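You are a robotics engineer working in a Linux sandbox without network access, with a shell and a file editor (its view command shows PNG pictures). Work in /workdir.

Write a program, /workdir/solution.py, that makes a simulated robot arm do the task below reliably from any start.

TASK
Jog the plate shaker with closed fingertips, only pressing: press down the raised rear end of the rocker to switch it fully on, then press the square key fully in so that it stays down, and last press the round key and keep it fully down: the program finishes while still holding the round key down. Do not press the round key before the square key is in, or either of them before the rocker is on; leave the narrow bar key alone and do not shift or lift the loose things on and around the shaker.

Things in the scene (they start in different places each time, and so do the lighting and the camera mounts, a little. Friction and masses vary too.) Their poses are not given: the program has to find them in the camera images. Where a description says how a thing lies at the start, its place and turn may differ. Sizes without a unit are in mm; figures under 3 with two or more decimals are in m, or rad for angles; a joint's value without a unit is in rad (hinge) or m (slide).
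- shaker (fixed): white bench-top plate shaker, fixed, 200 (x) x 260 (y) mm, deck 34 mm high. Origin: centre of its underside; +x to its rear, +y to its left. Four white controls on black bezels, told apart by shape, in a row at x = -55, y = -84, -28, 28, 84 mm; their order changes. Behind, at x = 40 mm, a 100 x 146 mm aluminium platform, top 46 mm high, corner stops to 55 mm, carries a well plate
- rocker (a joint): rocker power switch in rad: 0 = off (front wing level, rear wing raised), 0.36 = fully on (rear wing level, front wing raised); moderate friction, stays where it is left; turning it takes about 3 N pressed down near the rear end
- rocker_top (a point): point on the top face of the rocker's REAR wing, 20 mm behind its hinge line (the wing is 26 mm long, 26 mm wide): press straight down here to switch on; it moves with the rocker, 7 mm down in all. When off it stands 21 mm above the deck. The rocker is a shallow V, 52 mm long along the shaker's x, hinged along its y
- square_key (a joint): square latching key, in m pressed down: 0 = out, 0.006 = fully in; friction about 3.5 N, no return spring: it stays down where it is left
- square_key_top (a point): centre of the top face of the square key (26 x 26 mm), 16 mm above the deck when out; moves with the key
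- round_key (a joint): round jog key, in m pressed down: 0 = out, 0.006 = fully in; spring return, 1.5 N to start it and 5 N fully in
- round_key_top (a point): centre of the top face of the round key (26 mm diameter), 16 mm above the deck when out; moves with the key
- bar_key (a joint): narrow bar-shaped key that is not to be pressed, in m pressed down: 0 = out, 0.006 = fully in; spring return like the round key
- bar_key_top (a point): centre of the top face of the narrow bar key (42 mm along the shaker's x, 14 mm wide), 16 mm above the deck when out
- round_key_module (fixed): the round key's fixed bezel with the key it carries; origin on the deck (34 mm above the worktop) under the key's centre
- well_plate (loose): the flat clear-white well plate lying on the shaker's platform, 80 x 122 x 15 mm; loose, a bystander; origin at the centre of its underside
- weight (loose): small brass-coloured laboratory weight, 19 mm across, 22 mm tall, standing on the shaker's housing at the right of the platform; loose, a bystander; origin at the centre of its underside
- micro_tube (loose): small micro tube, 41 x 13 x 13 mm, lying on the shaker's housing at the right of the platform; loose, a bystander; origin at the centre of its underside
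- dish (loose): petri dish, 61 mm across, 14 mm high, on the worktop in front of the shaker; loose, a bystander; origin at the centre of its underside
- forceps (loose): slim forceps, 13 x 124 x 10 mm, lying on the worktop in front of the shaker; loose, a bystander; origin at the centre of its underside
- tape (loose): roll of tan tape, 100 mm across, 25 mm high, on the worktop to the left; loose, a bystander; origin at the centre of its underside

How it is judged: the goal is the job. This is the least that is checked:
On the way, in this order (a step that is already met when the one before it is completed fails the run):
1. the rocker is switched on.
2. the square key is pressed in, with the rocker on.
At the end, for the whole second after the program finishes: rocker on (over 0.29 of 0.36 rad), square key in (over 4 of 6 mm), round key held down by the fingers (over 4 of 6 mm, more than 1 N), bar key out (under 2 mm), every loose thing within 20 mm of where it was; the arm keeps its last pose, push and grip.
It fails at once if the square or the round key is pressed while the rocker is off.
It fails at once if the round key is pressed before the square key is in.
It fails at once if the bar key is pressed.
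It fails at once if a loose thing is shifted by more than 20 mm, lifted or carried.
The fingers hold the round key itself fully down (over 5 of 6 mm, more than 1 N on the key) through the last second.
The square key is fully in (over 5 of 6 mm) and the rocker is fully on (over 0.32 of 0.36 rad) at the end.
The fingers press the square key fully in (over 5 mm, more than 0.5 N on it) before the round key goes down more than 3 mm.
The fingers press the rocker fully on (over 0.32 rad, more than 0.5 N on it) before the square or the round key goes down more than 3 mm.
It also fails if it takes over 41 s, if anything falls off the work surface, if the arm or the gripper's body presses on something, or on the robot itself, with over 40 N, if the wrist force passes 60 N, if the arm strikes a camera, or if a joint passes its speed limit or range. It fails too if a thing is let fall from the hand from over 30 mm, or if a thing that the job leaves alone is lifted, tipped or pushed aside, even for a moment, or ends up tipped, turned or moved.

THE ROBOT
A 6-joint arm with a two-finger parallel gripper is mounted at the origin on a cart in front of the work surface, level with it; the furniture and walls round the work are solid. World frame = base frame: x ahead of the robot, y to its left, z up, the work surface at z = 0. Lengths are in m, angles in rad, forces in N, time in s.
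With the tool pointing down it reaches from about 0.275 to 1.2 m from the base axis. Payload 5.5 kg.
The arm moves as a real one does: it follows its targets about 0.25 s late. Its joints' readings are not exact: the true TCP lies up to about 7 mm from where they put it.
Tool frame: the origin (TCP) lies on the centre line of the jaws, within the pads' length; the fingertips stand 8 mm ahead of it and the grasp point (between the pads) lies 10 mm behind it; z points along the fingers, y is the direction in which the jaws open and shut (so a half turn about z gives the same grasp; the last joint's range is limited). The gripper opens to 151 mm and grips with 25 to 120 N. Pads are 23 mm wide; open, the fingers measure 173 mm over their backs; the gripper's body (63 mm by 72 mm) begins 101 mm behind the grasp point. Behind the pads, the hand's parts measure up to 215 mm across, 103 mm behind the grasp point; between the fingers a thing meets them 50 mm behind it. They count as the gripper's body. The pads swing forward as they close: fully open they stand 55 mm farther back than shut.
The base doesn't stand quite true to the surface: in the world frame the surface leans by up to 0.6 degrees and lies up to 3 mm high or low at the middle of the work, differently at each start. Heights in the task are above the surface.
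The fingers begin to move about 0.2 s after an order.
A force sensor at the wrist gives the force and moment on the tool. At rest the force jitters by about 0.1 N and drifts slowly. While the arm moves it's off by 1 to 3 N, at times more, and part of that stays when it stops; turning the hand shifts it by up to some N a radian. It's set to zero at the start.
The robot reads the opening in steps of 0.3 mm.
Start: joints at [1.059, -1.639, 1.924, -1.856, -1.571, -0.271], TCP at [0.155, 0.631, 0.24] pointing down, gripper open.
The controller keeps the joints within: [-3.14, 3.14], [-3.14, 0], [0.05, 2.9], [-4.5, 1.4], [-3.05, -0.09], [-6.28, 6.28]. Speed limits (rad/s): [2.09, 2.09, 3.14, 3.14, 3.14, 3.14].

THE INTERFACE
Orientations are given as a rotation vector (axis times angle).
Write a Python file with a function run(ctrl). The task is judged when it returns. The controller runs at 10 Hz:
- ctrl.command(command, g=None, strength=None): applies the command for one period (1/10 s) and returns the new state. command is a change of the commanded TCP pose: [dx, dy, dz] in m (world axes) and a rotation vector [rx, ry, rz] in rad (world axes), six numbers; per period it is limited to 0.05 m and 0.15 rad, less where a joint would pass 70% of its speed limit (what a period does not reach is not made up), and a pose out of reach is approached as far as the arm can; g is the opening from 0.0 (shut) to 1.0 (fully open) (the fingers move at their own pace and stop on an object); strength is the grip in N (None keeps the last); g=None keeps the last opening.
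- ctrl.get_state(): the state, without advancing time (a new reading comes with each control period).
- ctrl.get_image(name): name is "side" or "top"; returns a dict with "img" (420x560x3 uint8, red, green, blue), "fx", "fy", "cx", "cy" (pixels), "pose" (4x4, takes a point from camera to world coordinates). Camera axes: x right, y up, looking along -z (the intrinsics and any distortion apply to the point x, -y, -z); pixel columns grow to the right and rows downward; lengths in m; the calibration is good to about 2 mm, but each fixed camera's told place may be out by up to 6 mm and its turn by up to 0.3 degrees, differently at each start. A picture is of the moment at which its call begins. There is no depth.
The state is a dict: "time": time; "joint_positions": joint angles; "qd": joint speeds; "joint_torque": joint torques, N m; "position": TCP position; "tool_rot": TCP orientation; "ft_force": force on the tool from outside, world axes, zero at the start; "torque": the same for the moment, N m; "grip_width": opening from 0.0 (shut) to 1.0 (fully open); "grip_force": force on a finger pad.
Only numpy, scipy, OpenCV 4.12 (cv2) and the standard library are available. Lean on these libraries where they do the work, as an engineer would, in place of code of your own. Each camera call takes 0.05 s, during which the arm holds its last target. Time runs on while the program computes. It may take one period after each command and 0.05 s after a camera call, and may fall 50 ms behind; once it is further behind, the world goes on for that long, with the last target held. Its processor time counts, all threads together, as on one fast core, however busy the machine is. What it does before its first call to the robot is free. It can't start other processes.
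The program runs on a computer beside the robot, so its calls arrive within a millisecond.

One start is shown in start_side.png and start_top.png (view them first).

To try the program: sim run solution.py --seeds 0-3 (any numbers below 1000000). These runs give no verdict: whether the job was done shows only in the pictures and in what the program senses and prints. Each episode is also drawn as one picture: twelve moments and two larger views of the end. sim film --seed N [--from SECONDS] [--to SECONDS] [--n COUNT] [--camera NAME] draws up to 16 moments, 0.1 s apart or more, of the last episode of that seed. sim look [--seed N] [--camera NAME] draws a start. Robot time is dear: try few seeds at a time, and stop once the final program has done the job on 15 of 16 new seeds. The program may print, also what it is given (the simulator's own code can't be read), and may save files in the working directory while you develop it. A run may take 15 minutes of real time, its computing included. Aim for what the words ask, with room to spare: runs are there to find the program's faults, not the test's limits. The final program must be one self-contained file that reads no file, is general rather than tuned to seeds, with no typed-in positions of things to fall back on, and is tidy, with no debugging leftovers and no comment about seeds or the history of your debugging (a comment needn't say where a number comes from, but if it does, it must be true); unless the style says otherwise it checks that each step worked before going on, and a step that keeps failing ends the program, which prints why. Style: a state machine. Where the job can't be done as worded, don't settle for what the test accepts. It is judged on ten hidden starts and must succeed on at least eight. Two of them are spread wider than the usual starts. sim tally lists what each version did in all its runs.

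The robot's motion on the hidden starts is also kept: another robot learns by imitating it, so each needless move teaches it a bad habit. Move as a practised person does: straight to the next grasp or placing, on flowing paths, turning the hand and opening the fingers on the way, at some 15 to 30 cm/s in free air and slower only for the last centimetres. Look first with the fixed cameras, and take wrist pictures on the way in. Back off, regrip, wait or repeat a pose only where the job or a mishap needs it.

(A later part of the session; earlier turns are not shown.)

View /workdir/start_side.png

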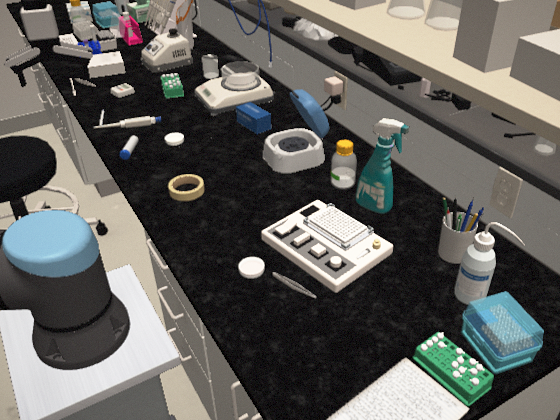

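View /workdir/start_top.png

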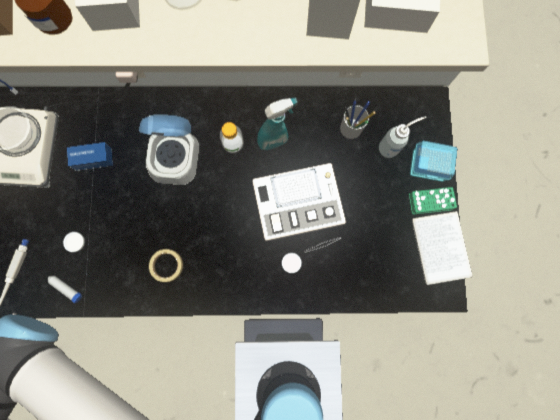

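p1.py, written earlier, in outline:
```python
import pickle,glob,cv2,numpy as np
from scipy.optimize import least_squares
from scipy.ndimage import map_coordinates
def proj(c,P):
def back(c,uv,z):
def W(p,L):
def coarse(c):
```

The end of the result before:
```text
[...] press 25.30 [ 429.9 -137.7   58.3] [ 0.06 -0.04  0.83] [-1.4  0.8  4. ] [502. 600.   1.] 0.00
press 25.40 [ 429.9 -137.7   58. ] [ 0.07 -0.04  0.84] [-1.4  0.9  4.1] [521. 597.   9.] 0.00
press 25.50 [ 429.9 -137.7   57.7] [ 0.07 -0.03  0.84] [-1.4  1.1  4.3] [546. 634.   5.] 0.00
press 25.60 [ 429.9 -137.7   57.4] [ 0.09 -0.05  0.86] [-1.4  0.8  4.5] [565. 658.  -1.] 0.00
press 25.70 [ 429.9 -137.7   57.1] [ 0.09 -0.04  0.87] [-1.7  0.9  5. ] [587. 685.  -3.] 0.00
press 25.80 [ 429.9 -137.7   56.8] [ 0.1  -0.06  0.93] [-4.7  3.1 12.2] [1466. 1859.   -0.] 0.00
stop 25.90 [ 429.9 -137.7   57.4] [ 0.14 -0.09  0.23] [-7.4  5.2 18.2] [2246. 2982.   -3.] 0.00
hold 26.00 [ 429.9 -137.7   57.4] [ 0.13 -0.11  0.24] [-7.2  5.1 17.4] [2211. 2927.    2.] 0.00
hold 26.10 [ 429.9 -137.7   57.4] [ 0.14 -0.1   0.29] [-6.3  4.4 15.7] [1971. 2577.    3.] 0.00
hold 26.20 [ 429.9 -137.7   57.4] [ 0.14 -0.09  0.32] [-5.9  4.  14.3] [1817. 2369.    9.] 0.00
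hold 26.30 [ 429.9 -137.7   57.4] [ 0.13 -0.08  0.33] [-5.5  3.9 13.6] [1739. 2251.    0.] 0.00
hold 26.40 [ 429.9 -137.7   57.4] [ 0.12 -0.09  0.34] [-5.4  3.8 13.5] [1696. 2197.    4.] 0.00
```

```bash
cd /workdir; cat > v2.py <<'E'
from p1 import *
D,p,ys,log,ims=pickle.load(open(sorted(glob.glob('/workdir/data/e*'))[-1],'rb'))
t=[];T=[]
for tag,s,c,ct in ims:
    uv=proj(c,s['position']-[0,0,.008]);u,v=uv.astype(int)
    im=cv2.resize(c['img'][v-75:v+25,u-35:u+35,::-1],None,fx=7,fy=7,interpolation=cv2.INTER_CUBIC)
    im=(255*(im/255.)**.6).astype(np.uint8)
    cv2.circle(im,tuple(((uv-[u-35,v-75]+.5)*7).astype(int)),3,(0,0,255),-1)
    t.append(im)
t.append(cv2.resize(ims[1][3]['img'][100:300,280:420,::-1],(490,700)))
cv2.imwrite('v.png',np.vstack([np.hstack(t[:4]),np.hstack(t[4:])]))
cv2.imwrite('v3.png',cv2.resize(ims[1][2]['img'][...,::-1],None,fx=2,fy=2))
E
python3 v2.py
```

View /workdir/v.png

View /workdir/v3.png

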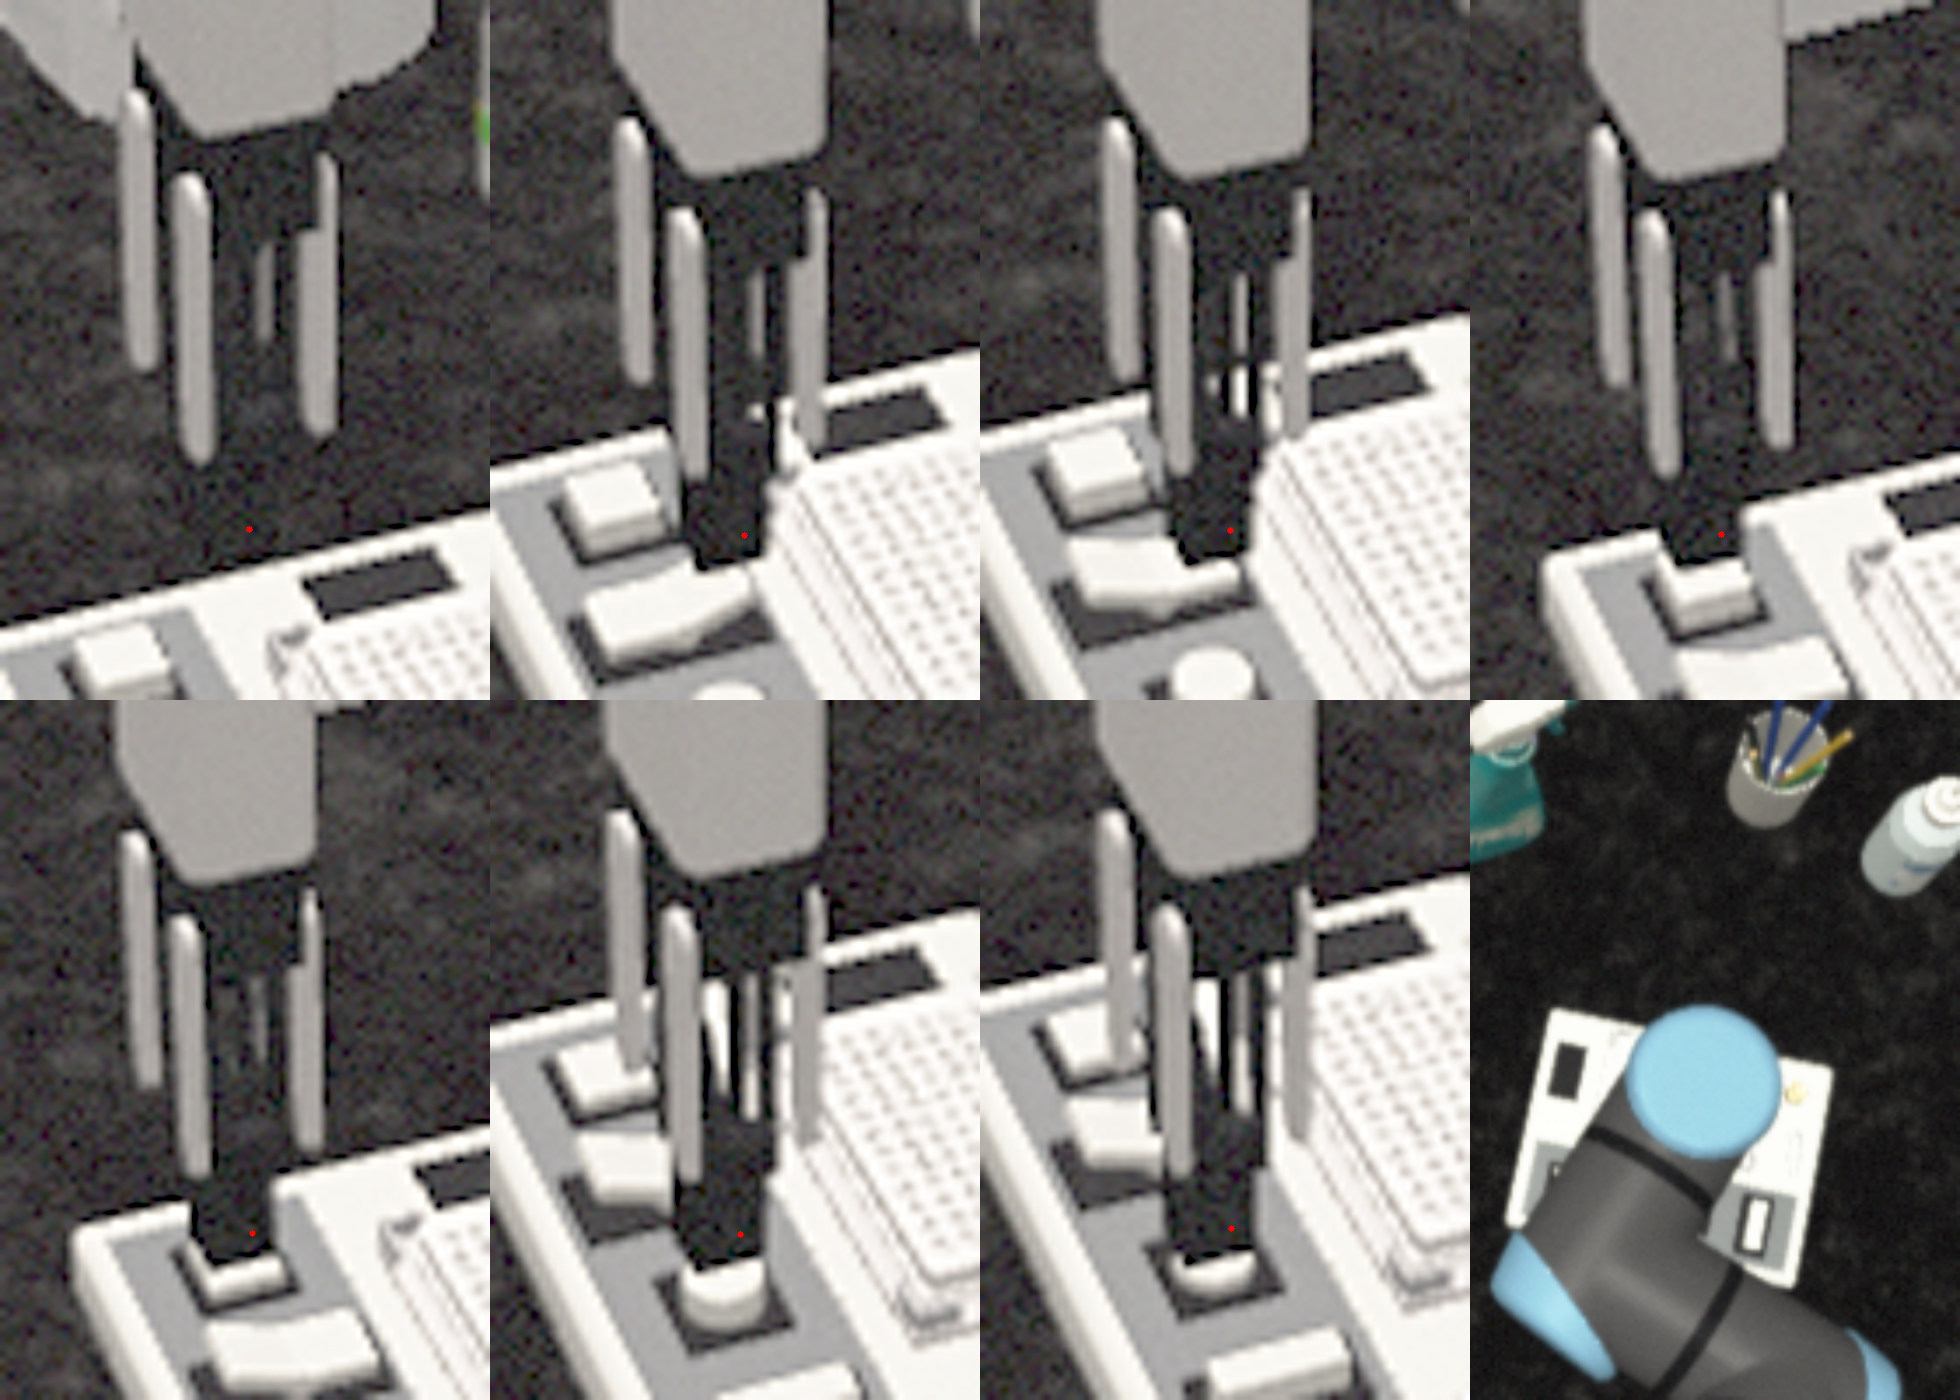

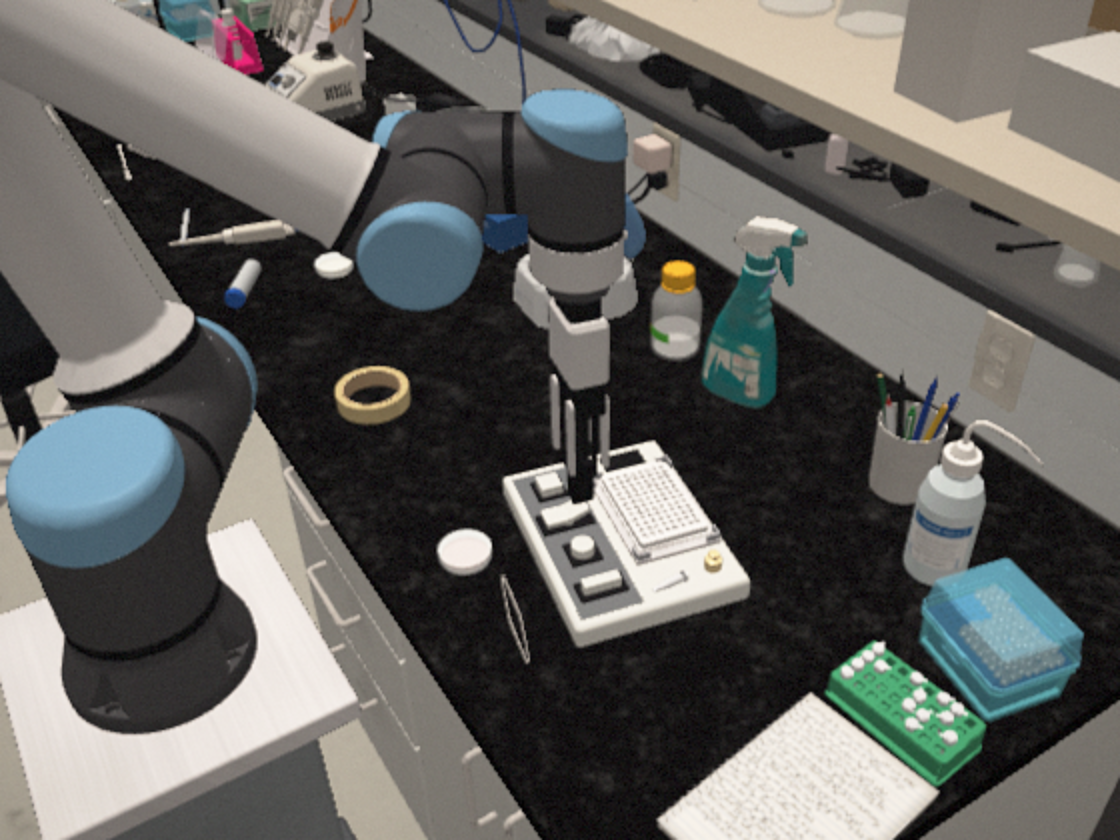

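```bash
cd /workdir; cat > solution.py <<'E'
"""Jog the plate shaker: rocker on, square key in, round key held down.

The top camera finds the shaker and the order of its controls. On the way in, the
side camera sees hand and shaker together, which cancels the errors of the camera
mounts and of the arm. Each press ends on, and is checked by, the wrist force.
"""
from collections import namedtuple

import cv2
import numpy as np
from scipy.interpolate import BPoly
from scipy.optimize import linear_sum_assignment
from scipy.spatial.transform import Rotation

cv2.setNumThreads(1)

MM = 1e-3
DT = 0.1
UP = np.array([0.0, 0.0, 1.0])

# The shaker, in its own frame.
DECK = 34 * MM
ROW_X = -55 * MM
SLOTS_Y = np.array([-84, -28, 28, 84]) * MM
CONTROLS = ("rocker", "square", "round", "bar")

# A press: where along the shaker's x, the height of the control's end stop, the
# stroke from first touch to that stop, and the least stroke that proves it is in.
Press = namedtuple("Press", "x stop stroke least_stroke")
PRESSES = {
    "rocker": Press(ROW_X + 21 * MM, DECK + 14 * MM, 8.7 * MM, 6.8 * MM),
    "square": Press(ROW_X, DECK + 10 * MM, 6 * MM, 4.5 * MM),
    "round": Press(ROW_X, DECK + 10 * MM, 6 * MM, 4.5 * MM),
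}

TIP_AHEAD = 8 * MM          # fingertips ahead of the TCP
FREE_SPEED = 0.28           # m/s
TOUCH_SPEED = 0.012
CREEP_SPEED = 0.0025
ACCELERATION = 0.5          # m/s^2
BRAKING = 0.25
TOUCH_FORCE = 1.1           # N
STOP_FORCE = 7.5            # more than any control takes to move
HOLD_FORCE = 11.0
STOP_STIFFNESS = 35e3       # N/m, of the arm against an end stop
MAX_TRIES = 3


class Failure(Exception):
    """A step cannot be completed; the message says why."""


# ------------------------------------------------------------------ models
# A model is a list of (corner points in m, grey level), drawn in order as convex shapes.

def block(x, y, z):
    """Corners of the box with these (low, high) ranges in mm."""
    return np.array([(a, b, c) for a in x for b in y for c in z], float) * MM


def control_model(name, slot_y):
    """A control at rest on its bezel."""
    def slab(half_x, half_y):
        return block((-half_x, half_x), (-half_y, half_y), (0,))

    def lift(face, mm):
        return face + UP * mm * MM

    if name == "rocker":
        bezel = slab(30, 17)
        front = block((-26, 0), (-13, 13), (14,))
        rear = np.vstack([block((0,), (-13, 13), (14,)), block((24.5,), (-13, 13), (23,))])
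        shapes = [(np.vstack([wing, lift(wing, -7)]), 0.7) for wing in (front, rear)]
        shapes += [(front, 1.0), (rear, 1.0)]
    else:
        turn = np.linspace(0, 2 * np.pi, 24, endpoint=False)
        disc = 13 * MM * np.c_[np.cos(turn), np.sin(turn), np.zeros_like(turn)]
        bezel, face = {"square": (slab(18, 18), slab(13, 13)),
                       "round": (slab(18, 18), disc),
                       "bar": (slab(26, 12), slab(21, 7))}[name]
        shapes = [(np.vstack([lift(face, 4), lift(face, 16)]), 0.7), (lift(face, 16), 1.0)]
    shapes.insert(0, (np.vstack([bezel, lift(bezel, 4)]), 0.12))
    return [(points + (ROW_X, slot_y, DECK), grey) for points, grey in shapes]


def shaker_model(slots):
    """Deck, control panel and display, with the controls in `slots` (name -> y)."""
    model = [(block((-100, 100), (-130, 130), (34,)), 1.0),
             (block((-89, -21), (-117, 117), (34,)), 0.55),
             (block((20, 70), (91, 117), (34,)), 0.15)]
    for name in sorted(slots, key=slots.get, reverse=True):
        model += control_model(name, slots[name])
    return model


def hand_model():
    """The shut hand's black fingers and grey links; origin between the fingertips, z up."""
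    fingers = [(block((-11, 11), (-8, 8), (0, 40)), 0.0),
               (block((-11, 11), (-13, 13), (25, 110)), 0.0)]
    links = [(block((x - 2, x + 2), (y - 6, y + 6), (35, 125)), 1.0)
             for x in (-19, 19) for y in (-20, 20)]
    return fingers + links


# ------------------------------------------------------------------ vision

class Plan:
    """A picture redrawn on a level plane, in a frame (origin, yaw) with x down the rows."""

    def __init__(self, picture, origin, yaw, centre, half_size, step):
        self.picture, self.origin, self.step = picture, np.asarray(origin, float), step
        self.axes = Rotation.from_euler("z", yaw).as_matrix()
        half = np.round(np.asarray(half_size) / step).astype(int)
        self.shape = tuple(2 * half + 1)
        self.corner = np.asarray(centre, float) - np.r_[half * step, 0.0]
        self.eye = (picture["pose"][:3, 3] - self.origin) @ self.axes

    def seen(self, margin=0):
        """Grey levels of the picture on the plane, with `margin` more cells all round."""
        p = self.picture
        corner = self.origin + self.axes @ (self.corner - np.array([1, 1, 0]) * margin * self.step)
        to_world = np.c_[self.axes[:, 1] * self.step, self.axes[:, 0] * self.step,
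                         corner - p["pose"][:3, 3]]
        lens = np.array([[p["fx"], 0, -p["cx"]], [0, -p["fy"], -p["cy"]], [0, 0, -1]])
        grey = cv2.cvtColor(p["img"], cv2.COLOR_RGB2GRAY).astype(np.float32) / 255
        size = (self.shape[1] + 2 * margin, self.shape[0] + 2 * margin)
        return cv2.warpPerspective(grey, lens @ p["pose"][:3, :3].T @ to_world, size,
                                   flags=cv2.INTER_LINEAR | cv2.WARP_INVERSE_MAP)

    def drawn(self, model, background=0.0, fine=4):
        """The model as this camera would see it on the plane."""
        canvas = np.full(np.multiply(self.shape, fine), background, np.float32)
        for points, grey in model:
            rays = points - self.eye
            flat = self.eye + rays * (self.corner[2] - self.eye[2]) / rays[:, 2:]
            cells = ((flat - self.corner)[:, [1, 0]] / self.step + 0.5) * fine - 0.5
            outline = cv2.convexHull(np.round(cells * 16).astype(np.int32))
            cv2.fillConvexPoly(canvas, outline, float(grey), shift=4)
        return cv2.resize(canvas, self.shape[::-1], interpolation=cv2.INTER_AREA)

    def best(self, scores):
        """Highest entry of a map of scores, and the shift in world axes that it stands for."""
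        cell = np.unravel_index(np.argmax(scores), scores.shape)
        shift = (np.array(cell) - (np.array(scores.shape) - 1) / 2) * self.step
        return scores[cell], self.axes[:, :2] @ shift

    def match(self, model, reach):
        """Correlation and shift of the model's best fit within `reach`."""
        template = cv2.GaussianBlur(self.drawn(model), (0, 0), 1.5 * MM / self.step)
        seen = self.seen(round(reach / self.step))
        return self.best(cv2.matchTemplate(seen, template, cv2.TM_CCOEFF_NORMED))


def fit_shaker(picture, model, origin, yaws, step, reach):
    """Best (correlation, origin, yaw) of the whole shaker."""
    fits = []
    for yaw in yaws:
        plan = Plan(picture, origin, yaw, (0, 0, DECK), (0.115, 0.145), step)
        score, shift = plan.match(model, reach)
        fits.append((score, origin + shift, yaw))
    return max(fits, key=lambda fit: fit[0])


def fit_panel(picture, slots, origin, yaw, reach):
    """(Correlation, origin) of the shaker, going by its control panel alone."""
    plan = Plan(picture, origin, yaw, (ROW_X, 0, DECK), (0.041, 0.125), 0.7 * MM)
    score, shift = plan.match(shaker_model(slots), reach)
    return score, origin + shift


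def control_scores(picture, origin, yaw):
    """Correlation of each control's shape (rows) with each slot (columns)."""
    scores = np.zeros((len(CONTROLS), len(SLOTS_Y)))
    for j, y in enumerate(SLOTS_Y):
        plan = Plan(picture, origin, yaw, (ROW_X, y, DECK + 12 * MM), (0.028, 0.02), 0.7 * MM)
        for i, name in enumerate(CONTROLS):
            scores[i, j] = plan.match(shaker_model({name: y}), 3 * MM)[0]
    return scores


def assign_slots(scores):
    return dict(zip(CONTROLS, SLOTS_Y[linear_sum_assignment(scores, maximize=True)[1]]))


def find_shaker(top, side):
    """The shaker's yaw, its slots, and its origin as each of the two cameras has it."""
    eye, axis = top["pose"][:3, 3], top["pose"][:3, 2]
    middle = eye - axis * eye[2] / axis[2]
    bare = shaker_model({})
    _, origin, yaw = fit_shaker(top, bare, middle, np.radians(np.arange(-180, 180, 6)), 8 * MM, 0.45)
    _, origin, yaw = fit_shaker(top, bare, origin, yaw + np.radians(np.arange(-6, 7)), 2 * MM, 0.016)
    score, origin, yaw = fit_shaker(top, bare, origin, yaw + np.radians(np.arange(-2, 3) / 3), MM, 3 * MM)
    if score < 0.75:
        raise Failure(f"no shaker in the top picture (correlation {score:.2f})")
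    scores = control_scores(top, origin, yaw)
    score, side_origin = fit_panel(side, assign_slots(scores), origin, yaw, 0.035)
    if score < 0.6:
        raise Failure(f"no control panel in the side picture (correlation {score:.2f})")
    scores += control_scores(side, side_origin, yaw)
    return yaw, assign_slots(scores), origin, side_origin
E
cat > t1.py <<'E'
import pickle,glob,time,solution as S,numpy as np,cv2
np.set_printoptions(precision=3,suppress=True,linewidth=170)
t=[]
for f in sorted(glob.glob('data/s*.pkl')):
    d=pickle.load(open(f,'rb'));t0=time.process_time()
    yaw,slots,o,so=S.find_shaker(d['top'],d['side']);dt=time.process_time()-t0
    a=S.control_scores(d['top'],o,yaw);b=S.control_scores(d['side'],so,yaw)
    i,j=[list(S.SLOTS_Y).index(slots[k]) for k in('square','round')]
    mg=lambda a:np.array([a[1,i]-a[2,i],a[2,j]-a[1,j]])
    print('%.2f'%dt,o*1e3,'%.3f'%yaw,(so-o)[:2]*1e3,sorted(slots,key=slots.get,reverse=True),mg(a),mg(b),'%.2f %.2f'%(S.fit_shaker(d['top'],S.shaker_model({}),o,[yaw],.001,.002)[0],S.fit_panel(d['side'],slots,so,yaw,.002)[0]))
    r=[]
    for c,oo in(('top',o),('side',so)):
        p=S.Plan(d[c],oo,yaw,(-.055,0,.034),(.05,.135),.0006);r+=[p.seen(),p.drawn(S.shaker_model(slots))]
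    t.append(np.hstack(r))
cv2.imwrite('v.png',np.vstack(t[:8])*255)
E
python3 t1.py
```

View /workdir/v.png

```text
1.21 [ 489.05  -122.431    0.   ] -0.215 [-6.304  0.662] ['square', 'rocker', 'round', 'bar'] [0.129 0.115] [0.052 0.131] 0.96 0.98
0.61 [483.6   124.464   0.   ] 0.279 [  6.55  -12.686] ['bar', 'square', 'round', 'rocker'] [0.106 0.129] [0.038 0.121] 0.96 0.98
1.05 [ 521.558 -212.418    0.   ] 0.058 [-0.577 -2.137] ['round', 'rocker', 'bar', 'square'] [0.029 0.192] [0.035 0.139] 0.95 0.96
0.90 [560.193  -2.721   0.   ] -0.605 [ 4.165 -6.285] ['bar', 'round', 'rocker', 'square'] [0.082 0.165] [0.025 0.075] 0.95 0.96
0.95 [484.246  99.599   0.   ] -0.093 [-0.242  4.944] ['rocker', 'bar', 'square', 'round'] [0.04  0.189] [0.023 0.126] 0.94 0.96
0.91 [ 520.174 -188.027    0.   ] -0.739 [0.333 3.484] ['round', 'square', 'rocker', 'bar'] [0.121 0.13 ] [0.016 0.102] 0.95 0.96
0.92 [483.767 112.968   0.   ] -0.140 [-0.315  7.82 ] ['round', 'square', 'bar', 'rocker'] [0.098 0.157] [0.036 0.07 ] 0.95 0.97
0.93 [ 538.342 -187.086    0.   ] 0.262 [-10.058   2.378] ['rocker', 'round', 'square', 'bar'] [0.008 0.222] [0.015 0.105] 0.93 0.95
0.77 [ 547.908 -219.907    0.   ] -0.163 [9.301 9.112] ['square', 'round', 'rocker', 'bar'] [0.081 0.16 ] [0.022 0.149] 0.95 0.96
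0.87 [491.543  40.781   0.   ] 0.221 [ 2.356 -0.905] ['round', 'rocker', 'bar', 'square'] [0.044 0.202] [0.009 0.119] 0.95 0.95
0.93 [ 503.038 -189.092    0.   ] -0.233 [0.61 5.61] ['round', 'rocker', 'bar', 'square'] [0.07  0.141] [0.081 0.139] 0.95 0.98
0.86 [ 541.047 -112.327    0.   ] -0.605 [11.907  3.68 ] ['bar', 'rocker', 'square', 'round'] [0.105 0.099] [0.04  0.083] 0.95 0.98
[ WARN:0@17.647] global loadsave.cpp:1063 imwrite_ Unsupported depth image for selected encoder is fallbacked to CV_8U.
```

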